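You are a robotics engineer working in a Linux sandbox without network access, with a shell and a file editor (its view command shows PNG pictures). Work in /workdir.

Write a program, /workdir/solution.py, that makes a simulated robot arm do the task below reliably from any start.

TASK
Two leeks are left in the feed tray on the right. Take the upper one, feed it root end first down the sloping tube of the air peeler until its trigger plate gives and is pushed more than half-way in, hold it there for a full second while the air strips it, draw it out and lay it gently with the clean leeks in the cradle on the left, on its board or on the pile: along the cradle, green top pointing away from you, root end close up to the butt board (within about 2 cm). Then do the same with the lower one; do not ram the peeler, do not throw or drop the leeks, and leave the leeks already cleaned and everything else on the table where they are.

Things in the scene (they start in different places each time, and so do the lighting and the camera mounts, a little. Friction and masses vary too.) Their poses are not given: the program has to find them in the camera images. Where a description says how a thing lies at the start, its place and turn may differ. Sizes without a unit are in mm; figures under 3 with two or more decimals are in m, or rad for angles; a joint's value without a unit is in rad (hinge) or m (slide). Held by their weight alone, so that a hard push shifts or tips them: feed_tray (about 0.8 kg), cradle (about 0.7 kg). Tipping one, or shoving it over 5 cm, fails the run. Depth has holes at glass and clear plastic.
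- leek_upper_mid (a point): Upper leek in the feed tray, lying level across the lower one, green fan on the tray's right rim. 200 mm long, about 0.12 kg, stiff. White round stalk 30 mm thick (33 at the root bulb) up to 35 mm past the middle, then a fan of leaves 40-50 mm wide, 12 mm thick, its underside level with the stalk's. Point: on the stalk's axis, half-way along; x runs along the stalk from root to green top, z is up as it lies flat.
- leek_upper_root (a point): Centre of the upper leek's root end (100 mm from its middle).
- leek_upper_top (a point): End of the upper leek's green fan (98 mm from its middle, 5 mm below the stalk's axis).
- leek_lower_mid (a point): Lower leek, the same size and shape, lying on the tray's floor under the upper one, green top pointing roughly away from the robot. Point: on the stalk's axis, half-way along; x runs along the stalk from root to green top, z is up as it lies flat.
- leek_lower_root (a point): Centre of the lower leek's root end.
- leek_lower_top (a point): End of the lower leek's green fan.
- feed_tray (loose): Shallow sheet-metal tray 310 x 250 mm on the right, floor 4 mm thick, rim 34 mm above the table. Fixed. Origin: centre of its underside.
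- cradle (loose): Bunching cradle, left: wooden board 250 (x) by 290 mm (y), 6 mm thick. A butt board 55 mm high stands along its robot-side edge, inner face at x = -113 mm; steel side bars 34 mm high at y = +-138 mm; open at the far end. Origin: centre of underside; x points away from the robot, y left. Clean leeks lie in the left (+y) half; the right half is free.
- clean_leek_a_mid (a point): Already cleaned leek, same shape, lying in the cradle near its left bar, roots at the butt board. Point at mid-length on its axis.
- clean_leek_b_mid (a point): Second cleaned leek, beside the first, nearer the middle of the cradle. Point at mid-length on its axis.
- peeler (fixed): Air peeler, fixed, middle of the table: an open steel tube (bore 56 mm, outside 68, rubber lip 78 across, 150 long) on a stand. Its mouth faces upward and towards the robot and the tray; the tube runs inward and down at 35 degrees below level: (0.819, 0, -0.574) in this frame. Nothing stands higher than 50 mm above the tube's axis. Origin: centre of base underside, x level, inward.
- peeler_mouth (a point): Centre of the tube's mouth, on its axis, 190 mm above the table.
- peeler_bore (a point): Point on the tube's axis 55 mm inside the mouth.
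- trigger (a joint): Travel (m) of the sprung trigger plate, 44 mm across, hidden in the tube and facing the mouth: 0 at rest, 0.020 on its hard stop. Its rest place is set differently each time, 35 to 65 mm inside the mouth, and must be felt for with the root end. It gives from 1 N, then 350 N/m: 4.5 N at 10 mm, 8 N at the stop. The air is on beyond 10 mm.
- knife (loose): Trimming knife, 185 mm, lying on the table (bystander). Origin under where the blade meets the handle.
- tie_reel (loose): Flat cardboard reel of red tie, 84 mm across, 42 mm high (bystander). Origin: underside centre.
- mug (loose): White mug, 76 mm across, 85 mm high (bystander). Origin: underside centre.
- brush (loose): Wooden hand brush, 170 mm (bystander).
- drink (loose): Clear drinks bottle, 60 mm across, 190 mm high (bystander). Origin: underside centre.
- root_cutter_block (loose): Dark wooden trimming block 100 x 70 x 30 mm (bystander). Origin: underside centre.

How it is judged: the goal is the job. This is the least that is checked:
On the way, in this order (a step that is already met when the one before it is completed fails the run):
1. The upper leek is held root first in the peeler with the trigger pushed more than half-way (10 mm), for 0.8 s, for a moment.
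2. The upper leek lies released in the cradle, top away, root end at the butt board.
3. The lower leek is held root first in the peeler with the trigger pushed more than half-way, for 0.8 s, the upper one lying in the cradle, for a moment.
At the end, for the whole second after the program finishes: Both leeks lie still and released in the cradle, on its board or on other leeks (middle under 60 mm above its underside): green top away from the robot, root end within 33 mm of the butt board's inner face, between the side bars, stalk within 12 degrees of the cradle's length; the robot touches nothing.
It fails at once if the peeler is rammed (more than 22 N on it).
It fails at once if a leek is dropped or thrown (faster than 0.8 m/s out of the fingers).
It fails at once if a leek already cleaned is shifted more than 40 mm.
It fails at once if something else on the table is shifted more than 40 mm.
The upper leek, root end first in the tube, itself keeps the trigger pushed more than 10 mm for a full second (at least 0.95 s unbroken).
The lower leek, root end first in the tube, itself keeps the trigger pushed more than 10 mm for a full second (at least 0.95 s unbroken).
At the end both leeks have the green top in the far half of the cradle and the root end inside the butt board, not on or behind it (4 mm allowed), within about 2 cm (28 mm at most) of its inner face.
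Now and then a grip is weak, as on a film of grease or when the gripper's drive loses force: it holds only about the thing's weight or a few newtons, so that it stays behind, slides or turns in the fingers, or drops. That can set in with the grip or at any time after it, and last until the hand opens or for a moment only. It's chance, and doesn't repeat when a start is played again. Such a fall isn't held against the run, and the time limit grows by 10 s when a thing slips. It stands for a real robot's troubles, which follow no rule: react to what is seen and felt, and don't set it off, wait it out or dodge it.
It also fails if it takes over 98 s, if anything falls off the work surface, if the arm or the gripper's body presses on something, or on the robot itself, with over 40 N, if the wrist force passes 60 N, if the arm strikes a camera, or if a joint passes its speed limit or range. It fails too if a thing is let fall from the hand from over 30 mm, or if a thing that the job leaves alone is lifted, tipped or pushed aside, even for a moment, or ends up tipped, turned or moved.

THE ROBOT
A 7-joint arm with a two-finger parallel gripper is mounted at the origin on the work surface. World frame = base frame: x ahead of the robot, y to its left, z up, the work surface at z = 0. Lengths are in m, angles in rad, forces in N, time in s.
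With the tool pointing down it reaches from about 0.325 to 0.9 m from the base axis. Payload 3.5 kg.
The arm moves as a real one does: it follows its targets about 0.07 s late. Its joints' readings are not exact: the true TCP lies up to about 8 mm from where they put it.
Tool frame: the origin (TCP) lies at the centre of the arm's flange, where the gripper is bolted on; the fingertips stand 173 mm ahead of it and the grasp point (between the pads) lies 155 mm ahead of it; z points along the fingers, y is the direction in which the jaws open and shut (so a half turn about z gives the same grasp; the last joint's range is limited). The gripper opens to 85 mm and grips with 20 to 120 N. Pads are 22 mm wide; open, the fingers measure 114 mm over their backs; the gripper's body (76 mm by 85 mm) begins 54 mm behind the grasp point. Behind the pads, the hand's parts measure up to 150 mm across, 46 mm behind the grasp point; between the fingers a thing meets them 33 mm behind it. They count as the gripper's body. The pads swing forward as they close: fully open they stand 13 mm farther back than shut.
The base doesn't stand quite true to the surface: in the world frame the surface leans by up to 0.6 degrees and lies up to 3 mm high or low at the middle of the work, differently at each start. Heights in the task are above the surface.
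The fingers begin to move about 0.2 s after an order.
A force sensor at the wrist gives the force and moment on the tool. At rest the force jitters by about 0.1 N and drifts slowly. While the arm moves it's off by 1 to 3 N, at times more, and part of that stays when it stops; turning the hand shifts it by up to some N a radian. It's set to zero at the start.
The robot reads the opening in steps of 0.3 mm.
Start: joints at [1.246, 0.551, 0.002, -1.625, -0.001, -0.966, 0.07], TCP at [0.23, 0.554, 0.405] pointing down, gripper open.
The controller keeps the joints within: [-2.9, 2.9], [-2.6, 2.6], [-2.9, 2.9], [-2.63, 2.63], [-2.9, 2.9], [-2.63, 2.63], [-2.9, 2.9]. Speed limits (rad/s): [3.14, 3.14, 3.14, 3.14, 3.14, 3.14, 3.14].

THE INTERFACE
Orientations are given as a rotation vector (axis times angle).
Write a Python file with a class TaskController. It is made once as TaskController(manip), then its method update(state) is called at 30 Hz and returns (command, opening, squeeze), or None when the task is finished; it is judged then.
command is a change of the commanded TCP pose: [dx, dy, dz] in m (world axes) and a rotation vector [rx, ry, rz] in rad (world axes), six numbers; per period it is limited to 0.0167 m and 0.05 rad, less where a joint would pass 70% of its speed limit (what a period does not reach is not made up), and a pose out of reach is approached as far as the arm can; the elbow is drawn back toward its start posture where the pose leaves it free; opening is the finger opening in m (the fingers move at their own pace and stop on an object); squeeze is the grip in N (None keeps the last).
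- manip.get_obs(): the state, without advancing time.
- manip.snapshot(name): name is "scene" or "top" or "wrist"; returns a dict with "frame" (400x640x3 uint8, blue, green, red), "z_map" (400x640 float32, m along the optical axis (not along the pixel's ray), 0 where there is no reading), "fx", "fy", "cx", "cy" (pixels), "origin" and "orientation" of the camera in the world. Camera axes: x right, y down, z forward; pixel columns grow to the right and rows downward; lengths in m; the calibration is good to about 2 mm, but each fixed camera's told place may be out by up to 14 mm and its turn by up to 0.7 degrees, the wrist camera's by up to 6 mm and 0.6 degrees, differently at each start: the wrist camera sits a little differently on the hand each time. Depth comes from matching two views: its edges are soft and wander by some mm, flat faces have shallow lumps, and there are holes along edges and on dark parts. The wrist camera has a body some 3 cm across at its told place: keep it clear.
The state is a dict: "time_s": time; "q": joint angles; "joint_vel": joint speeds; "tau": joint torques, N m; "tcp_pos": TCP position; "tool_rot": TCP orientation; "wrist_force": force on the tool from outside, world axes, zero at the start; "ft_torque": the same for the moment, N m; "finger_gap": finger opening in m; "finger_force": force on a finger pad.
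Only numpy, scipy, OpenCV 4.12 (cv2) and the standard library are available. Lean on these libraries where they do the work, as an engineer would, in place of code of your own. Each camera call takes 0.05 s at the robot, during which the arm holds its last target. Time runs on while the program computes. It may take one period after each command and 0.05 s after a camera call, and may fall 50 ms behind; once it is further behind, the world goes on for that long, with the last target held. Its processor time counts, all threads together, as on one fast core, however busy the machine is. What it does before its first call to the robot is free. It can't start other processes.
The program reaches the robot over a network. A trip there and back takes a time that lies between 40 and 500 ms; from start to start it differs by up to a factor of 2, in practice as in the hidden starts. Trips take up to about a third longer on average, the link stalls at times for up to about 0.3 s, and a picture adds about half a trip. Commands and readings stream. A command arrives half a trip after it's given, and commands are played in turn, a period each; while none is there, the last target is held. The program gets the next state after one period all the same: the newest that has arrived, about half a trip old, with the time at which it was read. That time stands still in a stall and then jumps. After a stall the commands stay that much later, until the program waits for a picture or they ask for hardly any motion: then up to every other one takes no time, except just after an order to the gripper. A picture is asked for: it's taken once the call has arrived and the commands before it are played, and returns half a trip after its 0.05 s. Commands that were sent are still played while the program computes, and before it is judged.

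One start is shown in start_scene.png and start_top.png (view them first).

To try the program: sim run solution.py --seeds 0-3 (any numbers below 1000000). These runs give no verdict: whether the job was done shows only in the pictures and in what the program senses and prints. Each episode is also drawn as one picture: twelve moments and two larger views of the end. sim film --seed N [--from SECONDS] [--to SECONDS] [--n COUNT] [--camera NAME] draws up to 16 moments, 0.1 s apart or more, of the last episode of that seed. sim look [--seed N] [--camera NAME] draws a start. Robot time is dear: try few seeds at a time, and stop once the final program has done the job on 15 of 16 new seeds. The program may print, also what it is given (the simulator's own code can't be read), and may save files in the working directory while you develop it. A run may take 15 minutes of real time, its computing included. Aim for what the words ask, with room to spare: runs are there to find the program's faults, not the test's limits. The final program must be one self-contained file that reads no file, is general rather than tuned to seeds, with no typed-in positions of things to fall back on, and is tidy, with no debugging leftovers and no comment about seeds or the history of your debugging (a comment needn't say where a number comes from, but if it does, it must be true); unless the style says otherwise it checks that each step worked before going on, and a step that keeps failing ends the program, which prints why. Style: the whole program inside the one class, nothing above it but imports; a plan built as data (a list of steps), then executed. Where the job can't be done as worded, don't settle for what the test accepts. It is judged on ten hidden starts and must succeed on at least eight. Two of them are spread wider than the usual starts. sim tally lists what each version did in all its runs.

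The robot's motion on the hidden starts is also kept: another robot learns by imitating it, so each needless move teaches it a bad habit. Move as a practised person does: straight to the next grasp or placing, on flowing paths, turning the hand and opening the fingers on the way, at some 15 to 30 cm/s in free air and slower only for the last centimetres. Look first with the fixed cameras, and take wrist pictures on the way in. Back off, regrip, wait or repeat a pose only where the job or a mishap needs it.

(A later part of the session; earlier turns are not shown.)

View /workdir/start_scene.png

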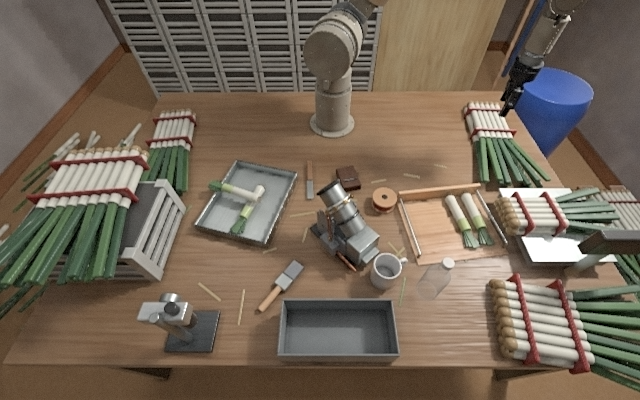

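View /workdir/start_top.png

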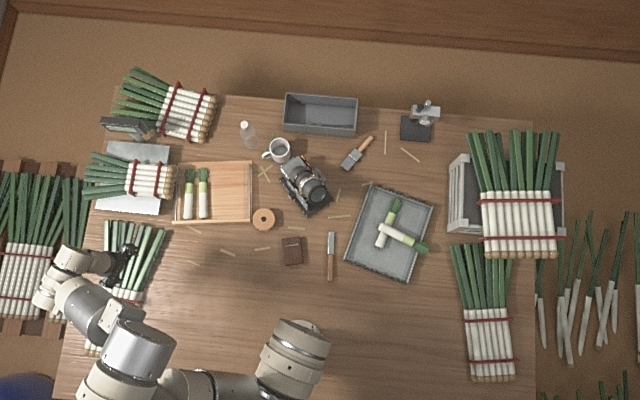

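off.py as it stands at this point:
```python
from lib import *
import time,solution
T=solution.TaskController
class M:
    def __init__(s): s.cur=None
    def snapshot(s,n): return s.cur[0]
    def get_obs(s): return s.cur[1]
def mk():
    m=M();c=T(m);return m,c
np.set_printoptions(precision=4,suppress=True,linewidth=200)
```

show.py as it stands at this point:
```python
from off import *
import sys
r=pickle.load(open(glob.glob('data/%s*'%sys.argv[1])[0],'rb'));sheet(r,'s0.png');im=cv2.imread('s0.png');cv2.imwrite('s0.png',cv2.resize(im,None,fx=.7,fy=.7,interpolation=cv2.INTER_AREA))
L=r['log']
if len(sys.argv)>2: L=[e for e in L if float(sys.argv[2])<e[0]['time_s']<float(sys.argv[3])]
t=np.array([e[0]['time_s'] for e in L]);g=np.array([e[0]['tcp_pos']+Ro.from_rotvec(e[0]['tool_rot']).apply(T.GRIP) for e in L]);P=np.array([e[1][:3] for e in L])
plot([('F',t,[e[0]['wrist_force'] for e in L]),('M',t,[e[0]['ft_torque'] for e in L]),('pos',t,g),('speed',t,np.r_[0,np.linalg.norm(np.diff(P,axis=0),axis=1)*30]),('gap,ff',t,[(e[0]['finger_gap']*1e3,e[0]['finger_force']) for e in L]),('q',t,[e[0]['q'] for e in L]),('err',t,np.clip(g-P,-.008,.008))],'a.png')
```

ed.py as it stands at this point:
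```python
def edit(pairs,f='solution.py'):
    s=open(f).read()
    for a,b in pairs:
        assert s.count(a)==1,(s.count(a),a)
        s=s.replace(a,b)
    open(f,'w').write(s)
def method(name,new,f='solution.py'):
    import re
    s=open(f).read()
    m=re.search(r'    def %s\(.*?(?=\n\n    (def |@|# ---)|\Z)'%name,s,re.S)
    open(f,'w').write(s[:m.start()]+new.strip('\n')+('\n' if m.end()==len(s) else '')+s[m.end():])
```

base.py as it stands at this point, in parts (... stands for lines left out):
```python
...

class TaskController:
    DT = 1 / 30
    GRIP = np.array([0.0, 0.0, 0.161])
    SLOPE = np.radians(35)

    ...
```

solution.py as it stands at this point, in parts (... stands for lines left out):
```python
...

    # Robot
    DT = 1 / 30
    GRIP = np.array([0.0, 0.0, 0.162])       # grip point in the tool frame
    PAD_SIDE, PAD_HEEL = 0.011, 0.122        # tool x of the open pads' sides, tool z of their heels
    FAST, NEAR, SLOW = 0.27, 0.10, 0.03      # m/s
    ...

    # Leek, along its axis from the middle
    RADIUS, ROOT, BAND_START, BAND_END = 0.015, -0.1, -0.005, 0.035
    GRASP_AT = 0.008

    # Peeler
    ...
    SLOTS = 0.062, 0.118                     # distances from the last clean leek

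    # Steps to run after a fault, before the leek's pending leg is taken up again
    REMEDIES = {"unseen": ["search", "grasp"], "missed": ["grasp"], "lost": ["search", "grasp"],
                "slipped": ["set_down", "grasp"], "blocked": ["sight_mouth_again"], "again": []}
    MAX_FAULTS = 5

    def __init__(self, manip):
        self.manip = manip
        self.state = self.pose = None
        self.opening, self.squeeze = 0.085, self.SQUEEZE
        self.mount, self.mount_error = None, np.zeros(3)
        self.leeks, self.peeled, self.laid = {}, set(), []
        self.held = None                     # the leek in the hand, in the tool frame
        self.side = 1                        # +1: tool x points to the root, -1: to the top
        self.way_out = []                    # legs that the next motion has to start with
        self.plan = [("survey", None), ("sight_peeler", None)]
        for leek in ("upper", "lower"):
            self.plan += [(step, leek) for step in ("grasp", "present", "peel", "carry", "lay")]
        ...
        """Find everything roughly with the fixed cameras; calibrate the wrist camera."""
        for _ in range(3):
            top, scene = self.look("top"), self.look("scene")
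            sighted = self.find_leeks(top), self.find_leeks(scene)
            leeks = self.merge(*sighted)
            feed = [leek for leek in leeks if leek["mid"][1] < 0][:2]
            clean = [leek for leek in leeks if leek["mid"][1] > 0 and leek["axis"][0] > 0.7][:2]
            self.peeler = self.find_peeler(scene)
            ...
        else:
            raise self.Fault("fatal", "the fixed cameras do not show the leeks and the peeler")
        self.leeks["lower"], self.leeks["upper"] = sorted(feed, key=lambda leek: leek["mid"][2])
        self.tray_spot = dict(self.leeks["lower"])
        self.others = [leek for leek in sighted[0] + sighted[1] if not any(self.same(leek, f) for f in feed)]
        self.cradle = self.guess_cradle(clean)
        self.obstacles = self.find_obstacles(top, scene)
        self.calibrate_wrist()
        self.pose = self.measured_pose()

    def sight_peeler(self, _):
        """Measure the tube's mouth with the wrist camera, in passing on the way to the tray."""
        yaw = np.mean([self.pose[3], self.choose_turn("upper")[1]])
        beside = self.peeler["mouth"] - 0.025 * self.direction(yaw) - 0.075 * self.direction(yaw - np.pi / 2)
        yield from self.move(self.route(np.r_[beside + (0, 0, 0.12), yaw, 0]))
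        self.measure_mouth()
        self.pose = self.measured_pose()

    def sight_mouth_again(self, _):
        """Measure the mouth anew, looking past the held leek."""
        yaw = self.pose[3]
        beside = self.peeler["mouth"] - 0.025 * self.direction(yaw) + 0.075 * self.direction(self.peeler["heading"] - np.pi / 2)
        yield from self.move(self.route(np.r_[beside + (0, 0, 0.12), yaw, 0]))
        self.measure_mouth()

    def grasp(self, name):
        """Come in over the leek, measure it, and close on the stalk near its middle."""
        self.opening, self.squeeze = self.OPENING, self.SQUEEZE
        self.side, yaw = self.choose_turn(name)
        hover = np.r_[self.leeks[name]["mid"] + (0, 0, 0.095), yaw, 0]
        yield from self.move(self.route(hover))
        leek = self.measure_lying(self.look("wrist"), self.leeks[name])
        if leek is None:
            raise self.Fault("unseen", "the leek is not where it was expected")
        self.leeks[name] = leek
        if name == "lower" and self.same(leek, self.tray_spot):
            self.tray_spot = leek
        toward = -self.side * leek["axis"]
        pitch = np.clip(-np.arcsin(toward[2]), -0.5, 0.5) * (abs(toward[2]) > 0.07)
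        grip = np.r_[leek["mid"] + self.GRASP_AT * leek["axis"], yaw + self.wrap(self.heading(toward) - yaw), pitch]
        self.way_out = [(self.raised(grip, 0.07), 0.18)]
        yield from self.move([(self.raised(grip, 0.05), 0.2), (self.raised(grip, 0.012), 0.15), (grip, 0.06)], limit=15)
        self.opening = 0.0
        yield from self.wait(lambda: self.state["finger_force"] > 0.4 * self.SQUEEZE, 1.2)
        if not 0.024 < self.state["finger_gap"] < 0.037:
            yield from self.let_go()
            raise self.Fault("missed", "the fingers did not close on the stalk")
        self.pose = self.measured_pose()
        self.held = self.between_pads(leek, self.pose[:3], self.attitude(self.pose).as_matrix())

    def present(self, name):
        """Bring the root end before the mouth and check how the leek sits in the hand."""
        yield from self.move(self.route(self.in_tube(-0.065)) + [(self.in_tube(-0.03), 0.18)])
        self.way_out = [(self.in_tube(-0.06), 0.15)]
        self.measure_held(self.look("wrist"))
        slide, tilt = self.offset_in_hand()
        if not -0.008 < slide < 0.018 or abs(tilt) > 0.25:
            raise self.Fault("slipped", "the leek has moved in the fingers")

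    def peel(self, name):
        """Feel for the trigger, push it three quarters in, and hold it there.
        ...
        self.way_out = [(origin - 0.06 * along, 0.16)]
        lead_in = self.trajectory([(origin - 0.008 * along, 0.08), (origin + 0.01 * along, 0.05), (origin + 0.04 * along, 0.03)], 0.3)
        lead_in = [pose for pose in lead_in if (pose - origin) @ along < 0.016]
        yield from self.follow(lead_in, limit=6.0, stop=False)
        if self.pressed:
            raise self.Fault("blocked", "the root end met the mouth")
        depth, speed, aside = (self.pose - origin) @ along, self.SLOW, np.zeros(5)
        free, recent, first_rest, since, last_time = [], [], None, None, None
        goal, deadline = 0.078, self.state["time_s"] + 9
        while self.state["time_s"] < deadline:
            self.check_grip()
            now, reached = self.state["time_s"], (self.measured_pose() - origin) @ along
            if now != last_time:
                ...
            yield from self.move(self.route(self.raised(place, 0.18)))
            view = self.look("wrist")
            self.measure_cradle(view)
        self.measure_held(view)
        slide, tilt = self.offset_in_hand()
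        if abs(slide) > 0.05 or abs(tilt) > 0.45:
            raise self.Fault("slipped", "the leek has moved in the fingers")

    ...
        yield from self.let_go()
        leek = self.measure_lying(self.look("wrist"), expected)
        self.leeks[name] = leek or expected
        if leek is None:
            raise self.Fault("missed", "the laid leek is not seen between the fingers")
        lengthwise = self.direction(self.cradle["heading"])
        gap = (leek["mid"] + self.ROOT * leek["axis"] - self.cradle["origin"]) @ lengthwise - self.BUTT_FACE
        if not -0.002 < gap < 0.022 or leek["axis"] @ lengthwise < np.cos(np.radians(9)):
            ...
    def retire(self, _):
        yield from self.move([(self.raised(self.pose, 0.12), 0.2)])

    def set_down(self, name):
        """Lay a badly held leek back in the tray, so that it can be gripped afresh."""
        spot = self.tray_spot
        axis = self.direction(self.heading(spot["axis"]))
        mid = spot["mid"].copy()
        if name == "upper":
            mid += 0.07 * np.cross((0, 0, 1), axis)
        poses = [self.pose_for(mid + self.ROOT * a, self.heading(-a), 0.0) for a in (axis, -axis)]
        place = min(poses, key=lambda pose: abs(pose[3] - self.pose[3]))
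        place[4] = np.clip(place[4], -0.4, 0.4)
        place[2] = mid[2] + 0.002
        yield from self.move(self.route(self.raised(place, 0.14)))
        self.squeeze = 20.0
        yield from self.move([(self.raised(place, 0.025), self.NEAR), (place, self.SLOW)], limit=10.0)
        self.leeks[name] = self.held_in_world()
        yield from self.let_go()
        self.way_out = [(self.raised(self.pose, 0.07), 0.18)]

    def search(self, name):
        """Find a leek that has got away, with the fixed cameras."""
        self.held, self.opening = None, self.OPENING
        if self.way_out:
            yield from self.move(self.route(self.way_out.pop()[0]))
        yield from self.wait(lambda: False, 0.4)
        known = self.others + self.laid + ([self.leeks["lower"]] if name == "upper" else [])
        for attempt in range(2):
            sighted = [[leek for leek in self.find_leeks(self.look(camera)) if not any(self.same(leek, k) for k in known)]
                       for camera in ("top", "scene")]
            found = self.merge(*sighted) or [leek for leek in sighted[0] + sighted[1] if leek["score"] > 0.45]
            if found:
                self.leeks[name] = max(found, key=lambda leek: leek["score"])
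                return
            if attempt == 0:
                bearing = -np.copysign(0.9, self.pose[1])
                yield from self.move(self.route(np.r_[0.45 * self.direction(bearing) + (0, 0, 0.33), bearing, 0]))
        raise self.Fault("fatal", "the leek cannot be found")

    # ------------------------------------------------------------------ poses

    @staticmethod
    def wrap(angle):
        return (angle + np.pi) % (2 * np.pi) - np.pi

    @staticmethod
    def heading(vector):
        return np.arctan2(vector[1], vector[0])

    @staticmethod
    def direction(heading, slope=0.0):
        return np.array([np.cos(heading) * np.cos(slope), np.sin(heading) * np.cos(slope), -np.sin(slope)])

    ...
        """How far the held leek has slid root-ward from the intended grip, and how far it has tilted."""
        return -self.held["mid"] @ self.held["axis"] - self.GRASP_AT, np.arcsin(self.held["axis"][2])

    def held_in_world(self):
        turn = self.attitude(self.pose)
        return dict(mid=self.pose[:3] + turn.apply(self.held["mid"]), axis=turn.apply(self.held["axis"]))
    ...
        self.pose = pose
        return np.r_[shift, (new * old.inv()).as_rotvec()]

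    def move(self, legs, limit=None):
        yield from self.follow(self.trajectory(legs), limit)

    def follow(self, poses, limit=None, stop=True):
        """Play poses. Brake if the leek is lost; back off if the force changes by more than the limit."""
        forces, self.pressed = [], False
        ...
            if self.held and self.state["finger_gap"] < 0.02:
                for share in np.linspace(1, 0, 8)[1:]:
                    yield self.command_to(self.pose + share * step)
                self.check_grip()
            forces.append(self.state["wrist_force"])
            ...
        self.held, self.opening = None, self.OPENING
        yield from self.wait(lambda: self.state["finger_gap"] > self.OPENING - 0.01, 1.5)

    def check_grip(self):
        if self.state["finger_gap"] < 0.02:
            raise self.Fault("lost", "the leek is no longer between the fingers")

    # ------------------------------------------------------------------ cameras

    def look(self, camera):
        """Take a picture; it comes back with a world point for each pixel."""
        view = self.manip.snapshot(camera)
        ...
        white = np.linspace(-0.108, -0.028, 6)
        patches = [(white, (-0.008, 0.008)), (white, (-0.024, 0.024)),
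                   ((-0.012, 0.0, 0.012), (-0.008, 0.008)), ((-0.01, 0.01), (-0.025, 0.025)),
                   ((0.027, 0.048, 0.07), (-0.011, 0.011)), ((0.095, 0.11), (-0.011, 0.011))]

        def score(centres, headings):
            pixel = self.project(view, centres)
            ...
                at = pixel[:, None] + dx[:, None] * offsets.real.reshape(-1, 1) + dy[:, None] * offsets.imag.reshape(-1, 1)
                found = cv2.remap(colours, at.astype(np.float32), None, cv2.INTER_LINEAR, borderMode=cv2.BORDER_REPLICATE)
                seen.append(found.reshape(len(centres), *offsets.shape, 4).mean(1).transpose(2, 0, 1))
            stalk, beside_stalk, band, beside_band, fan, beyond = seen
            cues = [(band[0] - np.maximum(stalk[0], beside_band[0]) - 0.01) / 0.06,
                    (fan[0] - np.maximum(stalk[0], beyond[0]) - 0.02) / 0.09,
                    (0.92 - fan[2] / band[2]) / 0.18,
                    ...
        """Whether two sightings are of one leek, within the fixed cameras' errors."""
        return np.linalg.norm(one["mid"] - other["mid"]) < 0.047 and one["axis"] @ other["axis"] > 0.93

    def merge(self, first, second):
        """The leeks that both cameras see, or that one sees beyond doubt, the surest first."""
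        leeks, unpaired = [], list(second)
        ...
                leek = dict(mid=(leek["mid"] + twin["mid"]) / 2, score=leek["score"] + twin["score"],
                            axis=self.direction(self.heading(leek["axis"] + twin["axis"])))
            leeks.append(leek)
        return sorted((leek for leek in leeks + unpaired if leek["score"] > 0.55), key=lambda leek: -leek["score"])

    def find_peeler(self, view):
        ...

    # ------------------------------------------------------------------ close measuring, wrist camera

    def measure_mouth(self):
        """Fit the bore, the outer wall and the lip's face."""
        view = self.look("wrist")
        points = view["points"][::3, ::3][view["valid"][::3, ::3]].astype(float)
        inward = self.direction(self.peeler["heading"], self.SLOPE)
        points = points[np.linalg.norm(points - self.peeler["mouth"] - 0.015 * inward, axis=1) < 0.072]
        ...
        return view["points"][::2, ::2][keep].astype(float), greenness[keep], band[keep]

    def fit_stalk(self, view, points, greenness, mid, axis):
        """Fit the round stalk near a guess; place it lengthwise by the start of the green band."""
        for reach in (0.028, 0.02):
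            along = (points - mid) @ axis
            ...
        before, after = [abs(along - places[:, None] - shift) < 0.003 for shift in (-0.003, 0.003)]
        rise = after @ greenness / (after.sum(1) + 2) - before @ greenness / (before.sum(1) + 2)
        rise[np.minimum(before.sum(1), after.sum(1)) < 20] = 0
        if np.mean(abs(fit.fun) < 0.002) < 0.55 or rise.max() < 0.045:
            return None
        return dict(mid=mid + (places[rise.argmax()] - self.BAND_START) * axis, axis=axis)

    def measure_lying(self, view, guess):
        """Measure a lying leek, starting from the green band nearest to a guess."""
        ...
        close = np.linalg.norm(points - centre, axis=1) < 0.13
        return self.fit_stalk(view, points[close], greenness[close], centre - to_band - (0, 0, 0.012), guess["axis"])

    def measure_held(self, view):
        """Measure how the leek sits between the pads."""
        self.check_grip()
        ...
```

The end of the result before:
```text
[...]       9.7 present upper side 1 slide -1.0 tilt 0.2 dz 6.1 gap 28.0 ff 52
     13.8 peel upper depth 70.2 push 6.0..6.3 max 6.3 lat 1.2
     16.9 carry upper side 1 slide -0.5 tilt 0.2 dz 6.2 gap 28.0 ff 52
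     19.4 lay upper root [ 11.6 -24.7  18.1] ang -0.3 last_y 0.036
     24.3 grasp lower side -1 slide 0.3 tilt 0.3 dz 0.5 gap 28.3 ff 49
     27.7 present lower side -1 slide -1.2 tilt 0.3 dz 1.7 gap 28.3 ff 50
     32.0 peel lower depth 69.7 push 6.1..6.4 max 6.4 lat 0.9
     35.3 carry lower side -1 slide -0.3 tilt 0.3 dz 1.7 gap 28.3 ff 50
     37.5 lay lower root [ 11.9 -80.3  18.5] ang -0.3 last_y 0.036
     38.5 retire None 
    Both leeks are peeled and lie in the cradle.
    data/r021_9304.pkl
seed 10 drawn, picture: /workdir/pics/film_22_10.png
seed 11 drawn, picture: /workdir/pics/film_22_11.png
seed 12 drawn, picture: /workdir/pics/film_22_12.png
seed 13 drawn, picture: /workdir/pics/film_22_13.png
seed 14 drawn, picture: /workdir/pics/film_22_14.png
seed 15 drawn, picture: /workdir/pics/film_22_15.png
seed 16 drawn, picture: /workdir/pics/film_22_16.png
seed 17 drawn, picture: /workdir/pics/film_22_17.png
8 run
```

```bash
cd /workdir; sim tally; cat > ff.py <<'E'
from off import *
import sys
for f in sorted(glob.glob('data/r*'))[int(sys.argv[1]):]:
    r=pickle.load(open(f,'rb'));L=r['log']
    ev=[(round(s['time_s'],2),tag.split()[0],round(s['finger_force'],1),round(s['finger_gap']*1e3,1)) for s,p,tag in L if tag.split()[0] in('present','peel','carry') and s['finger_force']<44]
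    t=np.array([e[0]['time_s'] for e in L]);q=np.array([e[0]['q'] for e in L])
    print(f,ev[:14],'q7',q[:,6].min().round(2),q[:,6].max().round(2),'stalls',np.sort(np.diff(t))[-3:].round(2))
E
python3 ff.py 0; python3 show.py r021 6 20
```

View /workdir/a.png

View /workdir/pics/film_22_17.png

```text
version 1, grab.py: 2 runs, on seeds 0-1; peak wrist force 0 N, highest fall 0 mm, largest shift of a thing to be left alone 0 mm
version 2, grab.py: 8 runs, on seeds 2-9; peak wrist force 0 N, highest fall 0 mm, largest shift of a thing to be left alone 0 mm
version 3, views.py: 2 runs, on seeds 1-2; peak wrist force 4 N, highest fall 0 mm, largest shift of a thing to be left alone 0 mm
version 4, dev.py: 2 runs, on seeds 1-2; peak wrist force 6 N, highest fall 0 mm, largest shift of a thing to be left alone 0 mm
version 5, dev.py: 8 runs, on seeds 10-17; peak wrist force 7 N, highest fall 2 mm, largest shift of a thing to be left alone 0 mm
The program as it stands hasn't run.
data/r012_4560.pkl [(6.91, 'present', 28.5, 29.0), (24.32, 'present', 29.5, 29.0), (25.78, 'present', 14.4, 29.3)] q7 -2.39 2.76 stalls [0.23 0.31 0.59]
data/r013_4562.pkl [] q7 -2.48 2.51 stalls [0.45 0.52 0.68]
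data/r014_6865.pkl [] q7 -2.33 2.49 stalls [0.37 0.38 0.72]
data/r015_6864.pkl [] q7 -2.36 2.7 stalls [0.42 0.47 0.72]
data/r016_6866.pkl [(24.07, 'present', 37.0, 28.6)] q7 -2.48 2.57 stalls [0.38 0.48 0.78]
data/r017_6863.pkl [] q7 -2.27 2.71 stalls [0.36 0.42 0.67]
data/r018_9162.pkl [(7.46, 'present', 36.9, 28.6)] q7 -2.55 2.53 stalls [0.3  0.46 0.77]
data/r019_9255.pkl [] q7 -2.62 2.63 stalls [0.38 0.41 0.75]
data/r020_9230.pkl [] q7 -2.42 2.75 stalls [0.46 0.46 0.73]
data/r021_9304.pkl [(7.47, 'present', 40.3, 28.6), (7.5, 'present', 16.4, 29.3), (7.54, 'present', 8.2, 29.6), (7.58, 'present', 6.7, 29.6), (7.61, 'present', 6.4, 29.6)] q7 -2.62 2.73 stalls [0.35 0.43 0.72]
```

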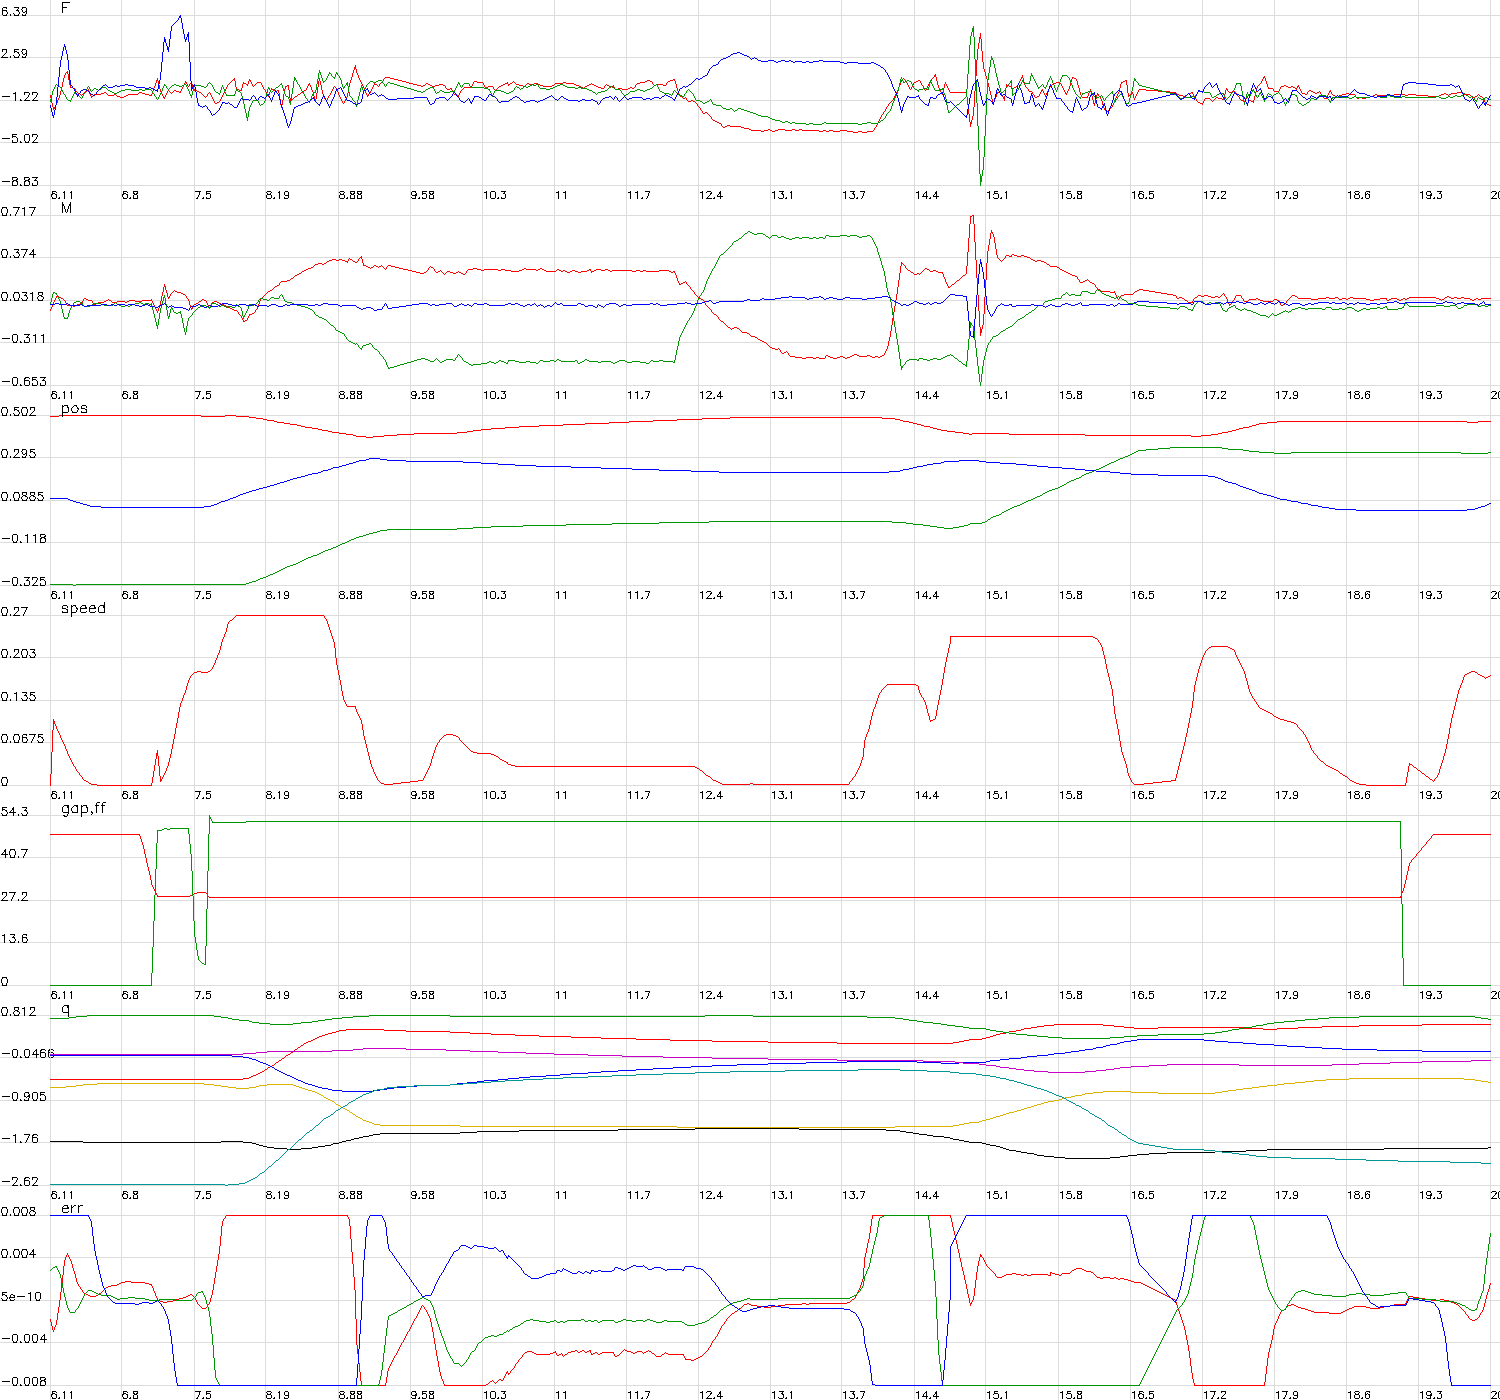

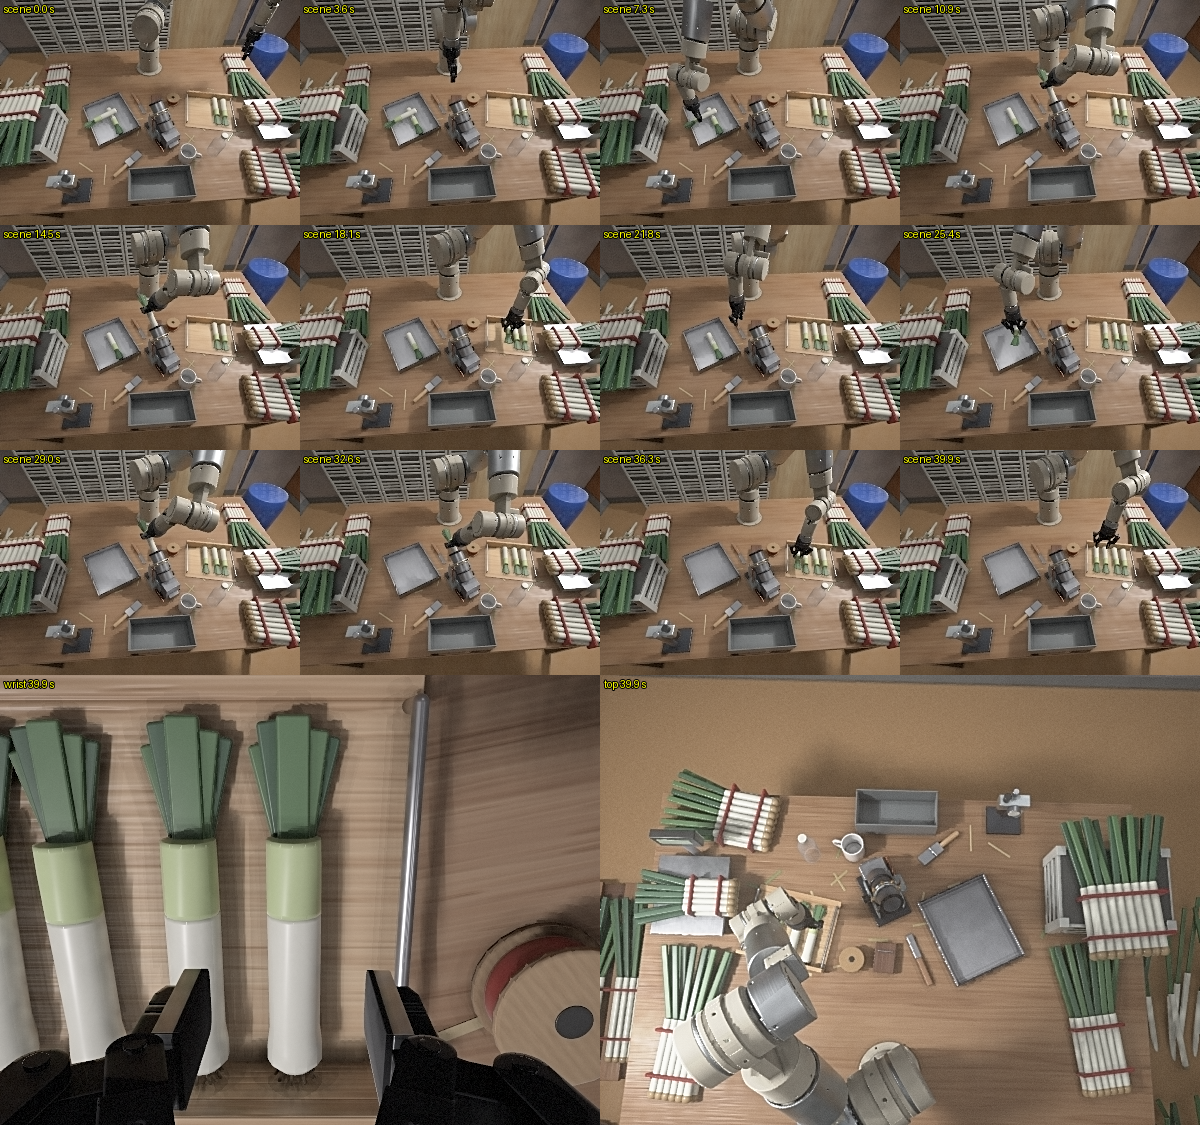

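```bash
cd /workdir; python3 - <<'E'
from ed import *
edit([
('GRASP_AT = 0.008','GRASP_AT = 0.011'),
('GRIP = np.array([0.0, 0.0, 0.162])','GRIP = np.array([0.0, 0.0, 0.161])'),
('''    REMEDIES = {"unseen": ["search", "grasp"], "missed": ["grasp"], "lost": ["search", "grasp"],
                "slipped": ["set_down", "grasp"], "blocked": ["sight_mouth_again"], "again": []}''',
'''    REMEDIES = {"again": [], "blocked": ["sight_peeler"], "missed": ["grasp"],
                "lost": ["search", "grasp"], "slipped": ["set_down", "grasp"]}'''),
('''        self.state = self.pose = None
''','''        self.state = self.pose = None        # latest readings, commanded hand pose
'''),
('''        self.leeks, self.peeled, self.laid = {}, set(), []
''','''        self.peeler = self.cradle = self.obstacles = self.tray_spot = None
        self.leeks, self.peeled = {}, set()  # where each leek last lay; those already peeled
        self.clean, self.laid = [], []       # in the cradle: from the start; laid by the robot
'''),
('''        self.others = [leek for leek in sighted[0] + sighted[1] if not any(self.same(leek, f) for f in feed)]
        self.cradle = self.guess_cradle(clean)
''','''        self.clean, self.cradle = clean, self.guess_cradle(clean)
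'''),
('''            sighted = self.find_leeks(top), self.find_leeks(scene)
            leeks = self.merge(*sighted)
''','''            leeks = self.merge(self.find_leeks(top), self.find_leeks(scene))
'''),
('self.tray_spot = dict(self.leeks["lower"])','self.tray_spot = self.leeks["lower"]'),
('''        yield from self.follow(lead_in, limit=6.0, stop=False)
        if self.pressed:
''','''        if (yield from self.follow(lead_in, limit=5.0)):
'''),
('''        if not -0.008 < slide < 0.018 or abs(tilt) > 0.25:
            raise self.Fault("slipped", "the leek has moved in the fingers")
''','''        if not self.fit_to_peel():
            raise self.Fault("slipped", "the leek has moved in the fingers")
        if self.state["finger_force"] < 0.2 * self.SQUEEZE:
            raise self.Fault("slipped", "the grip has gone slack")
'''),
('''        self.measure_held(self.look("wrist"))
        slide, tilt = self.offset_in_hand()
''','''        self.measure_held(self.look("wrist"))
'''),
('''        self.measure_held(view)
        slide, tilt = self.offset_in_hand()
        if abs(slide) > 0.05 or abs(tilt) > 0.45:''','''        self.measure_held(view)
        slide, tilt = self.offset_in_hand()
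        if abs(slide) > 0.055 or abs(tilt) > 0.4:'''),
('''    def held_in_world(self):''','''    def fit_to_peel(self):
        """Whether the grip leaves the hand clear of the lip at the deepest trigger setting."""
        slide, tilt = self.offset_in_hand()
        return -0.005 < slide < 0.015 and abs(tilt) < 0.25

    def held_in_world(self):'''),
('''    @staticmethod
    def attitude(pose):''','''    def backed(self, pose, distance):
        """A pose drawn back along the fingers."""
        return pose - np.r_[self.attitude(pose).apply((0, 0, distance)), 0, 0]

    @staticmethod
    def attitude(pose):'''),
('''                   ((0.027, 0.048, 0.07), (-0.011, 0.011)), ((0.095, 0.11), (-0.011, 0.011))]''',
'''                   ((0.095, 0.11), (-0.011, 0.011))]
        patches += [((0.027, 0.048, 0.07), (across,)) for across in (-0.009, 0.0, 0.009)]'''),
('''            stalk, beside_stalk, band, beside_band, fan, beyond = seen
''','''            stalk, beside_stalk, band, beside_band, beyond, *leaves = seen
            weights = np.clip([leaf[0] for leaf in leaves], 0.01, None) ** 2    # a fan on edge is narrow
            fan = (weights[:, None] * leaves).sum(0) / weights.sum(0)
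'''),
])
s=open('solution.py').read()
import re
s=re.sub(r'    def sight_mouth_again.*?\n\n(?=    def grasp)','',s,flags=re.S)
open('solution.py','w').write(s)
method('sight_peeler','''
    def sight_peeler(self, _):
        """Measure the tube's mouth with the wrist camera, the first time in passing to the tray."""
        yaw = self.pose[3] if self.held else np.mean([self.pose[3], self.choose_hand("upper")[1]])
        aside = 0.11 if self.held else 0.075
        rough = self.peeler["mouth"]
        beside = rough - 0.025 * self.direction(yaw) - aside * self.direction(yaw - np.pi / 2)
        yield from self.move(self.route(np.r_[beside + (0, 0, 0.12), yaw, 0]))
        self.measure_mouth(self.look("wrist"))
        self.obstacles = cKDTree(self.obstacles.data + self.peeler["mouth"] - rough)
        self.pose = self.measured_pose()
''')
edit([('''    def measure_mouth(self):
        """Fit the bore, the outer wall and the lip's face."""
        view = self.look("wrist")
''','''    def measure_mouth(self, view):
        """Fit the bore, the outer wall and the lip's face."""
''')])
method('grasp','''
    def grasp(self, name):
        """Come in over the leek, measure it, and close on the stalk near its middle."""
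        self.held, self.opening, self.squeeze = None, self.OPENING, self.SQUEEZE
        self.side, yaw, lean = self.choose_hand(name)
        yield from self.move(self.route(self.backed(np.r_[self.leeks[name]["mid"], yaw, lean], 0.095)))
        view = self.look("wrist")
        leek = self.measure_lying(view, self.leeks[name])
        if leek is None:
            raise self.Fault("lost", "the leek is not where it was expected")
        self.leeks[name] = leek
        if self.tray_spot is self.leeks["lower"]:
            self.leeks["lower"] = self.measure_lying(view, self.tray_spot) or self.tray_spot
            self.tray_spot = dict(self.leeks["lower"])
        grip = self.choose_grip(view, leek, lean)
        self.way_out = [(self.backed(grip, 0.06), 0.18)]
        descent = self.trajectory([(self.backed(grip, 0.05), 0.2), (self.backed(grip, 0.012), 0.15), (grip, 0.06)])
        if (yield from self.follow(descent[:-4], limit=8.0)):
            raise self.Fault("missed", "the fingers met something on the way down")
        self.opening = 0.0
        yield from self.follow(descent[-4:])
        yield from self.wait(lambda: self.state["finger_force"] > 0.5 * self.SQUEEZE, 1.3)
        if not 0.024 < self.state["finger_gap"] < 0.037 or self.state["finger_force"] < 0.2 * self.SQUEEZE:
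            yield from self.let_go()
            raise self.Fault("missed", "the fingers did not close firmly on the stalk")
        self.pose = self.measured_pose()
        self.held = self.between_pads(leek, self.pose[:3], self.attitude(self.pose).as_matrix())
        root = leek["mid"] + self.ROOT * leek["axis"] - self.peeler["mouth"]
        if np.linalg.norm(root - 0.04 * self.direction(self.peeler["heading"], self.SLOPE)) < 0.05:
            self.way_out = [(grip + np.r_[(np.linalg.norm(root) + 0.035) * leek["axis"], 0, 0], self.NEAR)]
        if name not in self.peeled and not self.fit_to_peel():
            raise self.Fault("slipped", "the only grip within reach will not do for the peeler")
''')
method('set_down','''
    def set_down(self, name):
        """Lay a badly held leek in the tray, clear of the other, so that it can be gripped afresh."""
        axis = self.direction(self.heading(self.tray_spot["axis"]))
        mid = self.tray_spot["mid"] + (0.07 * np.cross((0, 0, 1), axis) if name == "upper" else 0)

        def place():
            poses = [self.pose_for(mid + self.ROOT * a, self.heading(-a), 0.0) for a in (axis, -axis)]
            pose = min(poses, key=lambda p: abs(p[3] - self.pose[3]))
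            pose[4] = np.clip(pose[4], -0.6, 0.6)
            pose[2] = max(pose[2], mid[2]) + 0.001
            return pose

        yield from self.move(self.route(self.raised(place(), 0.13)))
        self.measure_held(self.look("wrist"), strict=False)
        self.squeeze = 20.0                  # lets a tilted leek swivel level as it touches down
        low = place()
        yield from self.move([(self.raised(low, 0.07), 0.15), (self.raised(low, 0.015), 0.08), (low, self.SLOW)], limit=8.0)
        lying = self.held_in_world()
        self.leeks[name] = dict(mid=lying["mid"], axis=self.direction(self.heading(lying["axis"])))
        yield from self.let_go()
        self.way_out = [(self.backed(self.pose, 0.06), 0.18)]
''')
method('search','''
    def search(self, name):
        """Find a leek that has got away: from here, then from above, then with the arm swung aside."""
        self.held, self.opening = None, self.OPENING
        lost_at = self.pose[:3] * (1, 1, 0)
        known = self.clean + self.laid + ([self.leeks["lower"]] if name == "upper" else [])
        bearing = self.heading(lost_at)
        aside = bearing - np.copysign(0.8, bearing)
        lookouts = [None, np.r_[lost_at + (0, 0, 0.3), self.pose[3], 0],
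                    np.r_[0.45 * self.direction(aside) + (0, 0, 0.33), aside, 0]]

        def strays(camera):
            leeks = self.find_leeks(self.look(camera))
            for other in known:
                leeks.sort(key=lambda leek: np.linalg.norm(leek["mid"] - other["mid"]))
                twin = next((leek for leek in leeks if self.same(leek, other)), None)
                leeks = [leek for leek in leeks if leek is not twin]
            return [leek for leek in leeks if np.linalg.norm(leek["mid"] - lost_at) < 0.4 and abs(leek["mid"][1]) < 0.52]

        for lookout in lookouts:
            if lookout is None:
                yield from self.wait(lambda: False, 0.5)    # a fallen leek is still rolling
            else:
                yield from self.move(self.route(lookout))
            found = [leek for leek in strays("wrist") if leek["score"] > 0.4]
            found = found or self.merge(strays("top"), strays("scene"), least=0.4)
            if found:
                self.leeks[name] = max(found, key=lambda leek: leek["score"] - 2 * np.linalg.norm(leek["mid"] - lost_at))
                return
        raise self.Fault("fatal", "the leek cannot be found")
''')
edit([('def merge(self, first, second):','def merge(self, first, second, least=0.55):'),('leek["score"] > 0.55)','leek["score"] > least)')])
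method('choose_turn','''
    def choose_hand(self, name):
        """The way to come at a leek with the least turning and room for the hand: (side, yaw, lean)."""
        leek = self.leeks[name]
        stations = [(self.heading(-leek["axis"]), leek["mid"])]
        if name not in self.peeled:
            stations.append((self.peeler["heading"], self.peeler["mouth"]))
        stations.append((self.cradle["heading"] + np.pi, self.slot()))
        options = []
        for side in (1, -1):
            turning, yaws = 0.0, [self.pose[3]]
            for heading, point in stations:
                cost, yaw = self.wind(heading + np.pi * (side < 0), point, yaws[-1])
                turning += cost
                yaws.append(yaw)
            for lean in (0.0, 0.2, -0.2, 0.5, -0.5):
                grip = np.r_[leek["mid"] + self.GRASP_AT * leek["axis"], yaws[1], lean]
                room = self.clearance(np.array([self.backed(grip, d) for d in (0.0, 0.05, 0.095)]))
                options.append((turning + 20 * abs(lean) + 1000 * max(0.008 - room, 0), room, side, yaws[1], lean))
        _, room, *choice = min(options)
        if room < -0.02:
            raise self.Fault("fatal", "there is no room for the hand at the leek")
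        return choice

    def choose_grip(self, view, leek, lean):
        """The grip nearest the intended one at which the open fingers come down on nothing."""
        toward = -self.side * leek["axis"]
        yaw = self.pose[3] + self.wrap(self.heading(toward) - self.pose[3])
        slope = -np.arcsin(toward[2]) if abs(toward[2]) > 0.07 else 0.0
        points = view["points"][::3, ::3][view["z_map"][::3, ::3] > 0.17]
        points = points[np.linalg.norm(np.cross(points - leek["mid"], leek["axis"]), axis=1) > self.RADIUS + 0.005]
        options = []
        for slide in (0.0, 0.009, -0.015, -0.03, -0.045):
            grip = np.r_[leek["mid"] + (self.GRASP_AT + slide) * leek["axis"], yaw, np.clip(slope + lean, -0.6, 0.6)]
            x, y, z = abs(self.attitude(grip).inv().apply(points - grip[:3]) - (0, 0, 1)).T
            fingers = (x < 0.014) & (y < self.OPENING / 2 + 0.011) & (z > 0.992)
            links = (x < 0.022) & (y < 0.062) & (z > 1.026)
            options.append((max(np.sum(fingers | links), 15), len(options), grip))
        return min(options)[2]
'''.replace('''x, y, z = abs(self.attitude(grip).inv().apply(points - grip[:3]) - (0, 0, 1)).T
            fingers = (x < 0.014) & (y < self.OPENING / 2 + 0.011) & (z > 0.992)
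            links = (x < 0.022) & (y < 0.062) & (z > 1.026)''','''x, y, z = self.attitude(grip).inv().apply(points - grip[:3]).T
            fingers = (abs(x) < 0.014) & (abs(y) < self.OPENING / 2 + 0.011) & (z < 0.008)
            links = (abs(x) < 0.022) & (abs(y) < 0.062) & (z < -0.026)'''))
method('move','''
    def move(self, legs, limit=None):
        return (yield from self.follow(self.trajectory(legs), limit))
''')
method('follow','''
    def follow(self, poses, limit=None):
        """Play poses, braking if the leek is lost. Stops and returns True if resisted beyond the limit."""
        forces = {}
        for pose in poses:
            step = pose - self.pose
            yield self.command_to(pose)
            if self.held and self.state["finger_gap"] < 0.02:
                for share in np.linspace(1, 0, 8)[1:]:
                    yield self.command_to(self.pose + share * step)
                self.check_grip()
            forces[self.state["time_s"]] = self.state["wrist_force"]
            if limit and len(forces) > 6:
                felt, course = np.array(list(forces.values())), poses[-1][:3] - poses[0][:3]
                if ((np.median(felt[:-3], 0) - felt[-3:]) @ course > limit * np.linalg.norm(course)).all():
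                    for back in np.linspace(self.pose, self.measured_pose(), 4)[1:]:
                        yield self.command_to(back)
                    return True
        return False
''')
method('check_grip','''
    def check_grip(self):
        if self.state["finger_gap"] < 0.02:
            stayed = any(np.linalg.norm(self.measured_pose()[:3] - leek["mid"]) < 0.11 for leek in self.leeks.values()
                         if leek is self.leeks[self.current])
            raise self.Fault("missed" if stayed else "lost", "the leek is no longer between the fingers")
'''.replace('''            stayed = any(np.linalg.norm(self.measured_pose()[:3] - leek["mid"]) < 0.11 for leek in self.leeks.values()
                         if leek is self.leeks[self.current])
''','''            stayed = np.linalg.norm(self.measured_pose()[:3] - self.taken_from) < 0.11
'''))
edit([('''        self.held = self.between_pads(leek, self.pose[:3], self.attitude(self.pose).as_matrix())
''','''        self.held = self.between_pads(leek, self.pose[:3], self.attitude(self.pose).as_matrix())
        self.taken_from = leek["mid"]
'''),('''        self.side = 1     ''','''        self.taken_from = None               # where it was picked up
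        self.side = 1     '''),
('def measure_held(self, view):','def measure_held(self, view, strict=True):'),
('''        if leek is None:
            raise self.Fault("slipped", "the leek's green band is not seen at the fingers")
        self.held = self.between_pads(leek, view["grip"], view["tool"])
''','''        if leek is not None:
            self.held = self.between_pads(leek, view["grip"], view["tool"])
        elif strict:
            raise self.Fault("slipped", "the leek's green band is not seen at the fingers")
'''),
('''place it lengthwise by the start of the green band."""''','''place it lengthwise by an edge of the green band."""'''),
('''        if np.mean(abs(fit.fun) < 0.002) < 0.55 or rise.max() < 0.045:
            return None
        return dict(mid=mid + (places[rise.argmax()] - self.BAND_START) * axis, axis=axis)
''','''        band = along[greenness > 0.09]
        if np.mean(abs(fit.fun) < 0.002) < 0.55 or len(band) < 40:
            return None
        if rise.max() > 0.07:
            return dict(mid=mid + (places[rise.argmax()] - self.BAND_START) * axis, axis=axis)
        end = np.percentile(band, 98)
        if not 0 < self.project(view, mid + (end + 0.012) * axis)[1] < len(view["frame"]):
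            return None
        return dict(mid=mid + (end - self.BAND_END) * axis, axis=axis)
'''),
])
E
sed -i 's/ sight_mouth_again//' devtail.py
cat > replay.py <<'E'
from off import *
import sys
for f in sorted(glob.glob('data/r*'))[int(sys.argv[1]):]:
    r=pickle.load(open(f,'rb'));m,c=mk();S=r['shots']
    class M2:
        def snapshot(s,n): return [w for t,k,w,st in S if k==n][0]
        def get_obs(s): return S[2][3]
    c.manip=M2();list(c.survey(None));c.manip=m;out=[f[5:9],[round(float(l['score']),2) for l in list(c.leeks.values())+c.clean]]
    for tag,n,w,st in S[3:]:
        if n!='wrist': continue
        m.cur=(w,st);v=c.look('wrist');step,name=tag.split();c.pose=c.measured_pose()
        if step=='sight_peeler': c.measure_mouth(v)
        if step=='grasp':
            l=c.measure_lying(v,c.leeks[name])
            if l is None: out.append('NONE');continue
            c.side=1 if v['tool'][:,0]@l['axis']<0 else -1
            if name=='upper': lo=c.measure_lying(v,c.leeks['lower'])
            elif lo: out.append(((l['mid']-lo['mid'])*1e3).round(0))
            else: out.append('nolow')
            cnt=[];o=np.sum
            def spy(a,*k,**kw): x=o(a,*k,**kw);cnt.append(int(x));return x
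            np.sum=spy;g=c.choose_grip(v,l,0);np.sum=o;out.append(cnt[0])
        if step in('present','carry'):
            c.measure_held(v);a=c.offset_in_hand()[0]
            if c.side<0:
                v2=dict(v,valid=v['valid'].copy());p=(v['points']-v['grip'])@v['tool'];v2['valid']&=p[...,0]>-.009
                c.measure_held(v2);out.append('d%.1f'%((c.offset_in_hand()[0]-a)*1e3))
    print(*out)
E
python3 replay.py 0
```

```text
r012 [1.37, 1.46, 1.24, 0.63] 11 [2. 0. 1.] 16 d-32.3 d-1.3
r013 [1.4, 1.55, 1.19, 1.08] 21 [1. 1. 0.] 15 d0.3 d0.7
r014 [1.35, 1.49, 1.28, 1.24] 17 [2. 1. 1.] 11 d-0.3 d0.0
r015 [1.11, 1.38, 1.17, 1.11] 27 [ 2. -1.  0.] 12 d0.4 d0.3
r016 [1.35, 1.47, 1.19, 1.15] 24 [2. 1. 0.] 24 d0.5 d0.4
r017 [1.5, 1.55, 0.98, 0.85] 19 [ 0. -1.  1.] 10 d0.7 d0.6
r018 [1.53, 1.37, 0.95, 0.94] 19 [2. 1. 0.] 8 d-0.2 d-42.3
r019 [1.42, 1.24, 1.07, 1.04] 32 [ 0. -0.  1.] 18 d-23.3 d0.1
r020 [1.39, 1.5, 1.06, 1.01] 18 [1. 3. 1.] 13 d0.4 d0.4
r021 [1.36, 1.56, 0.93, 0.82] 20 [ 2.  1. -0.] 10 d1.4 d0.4
```

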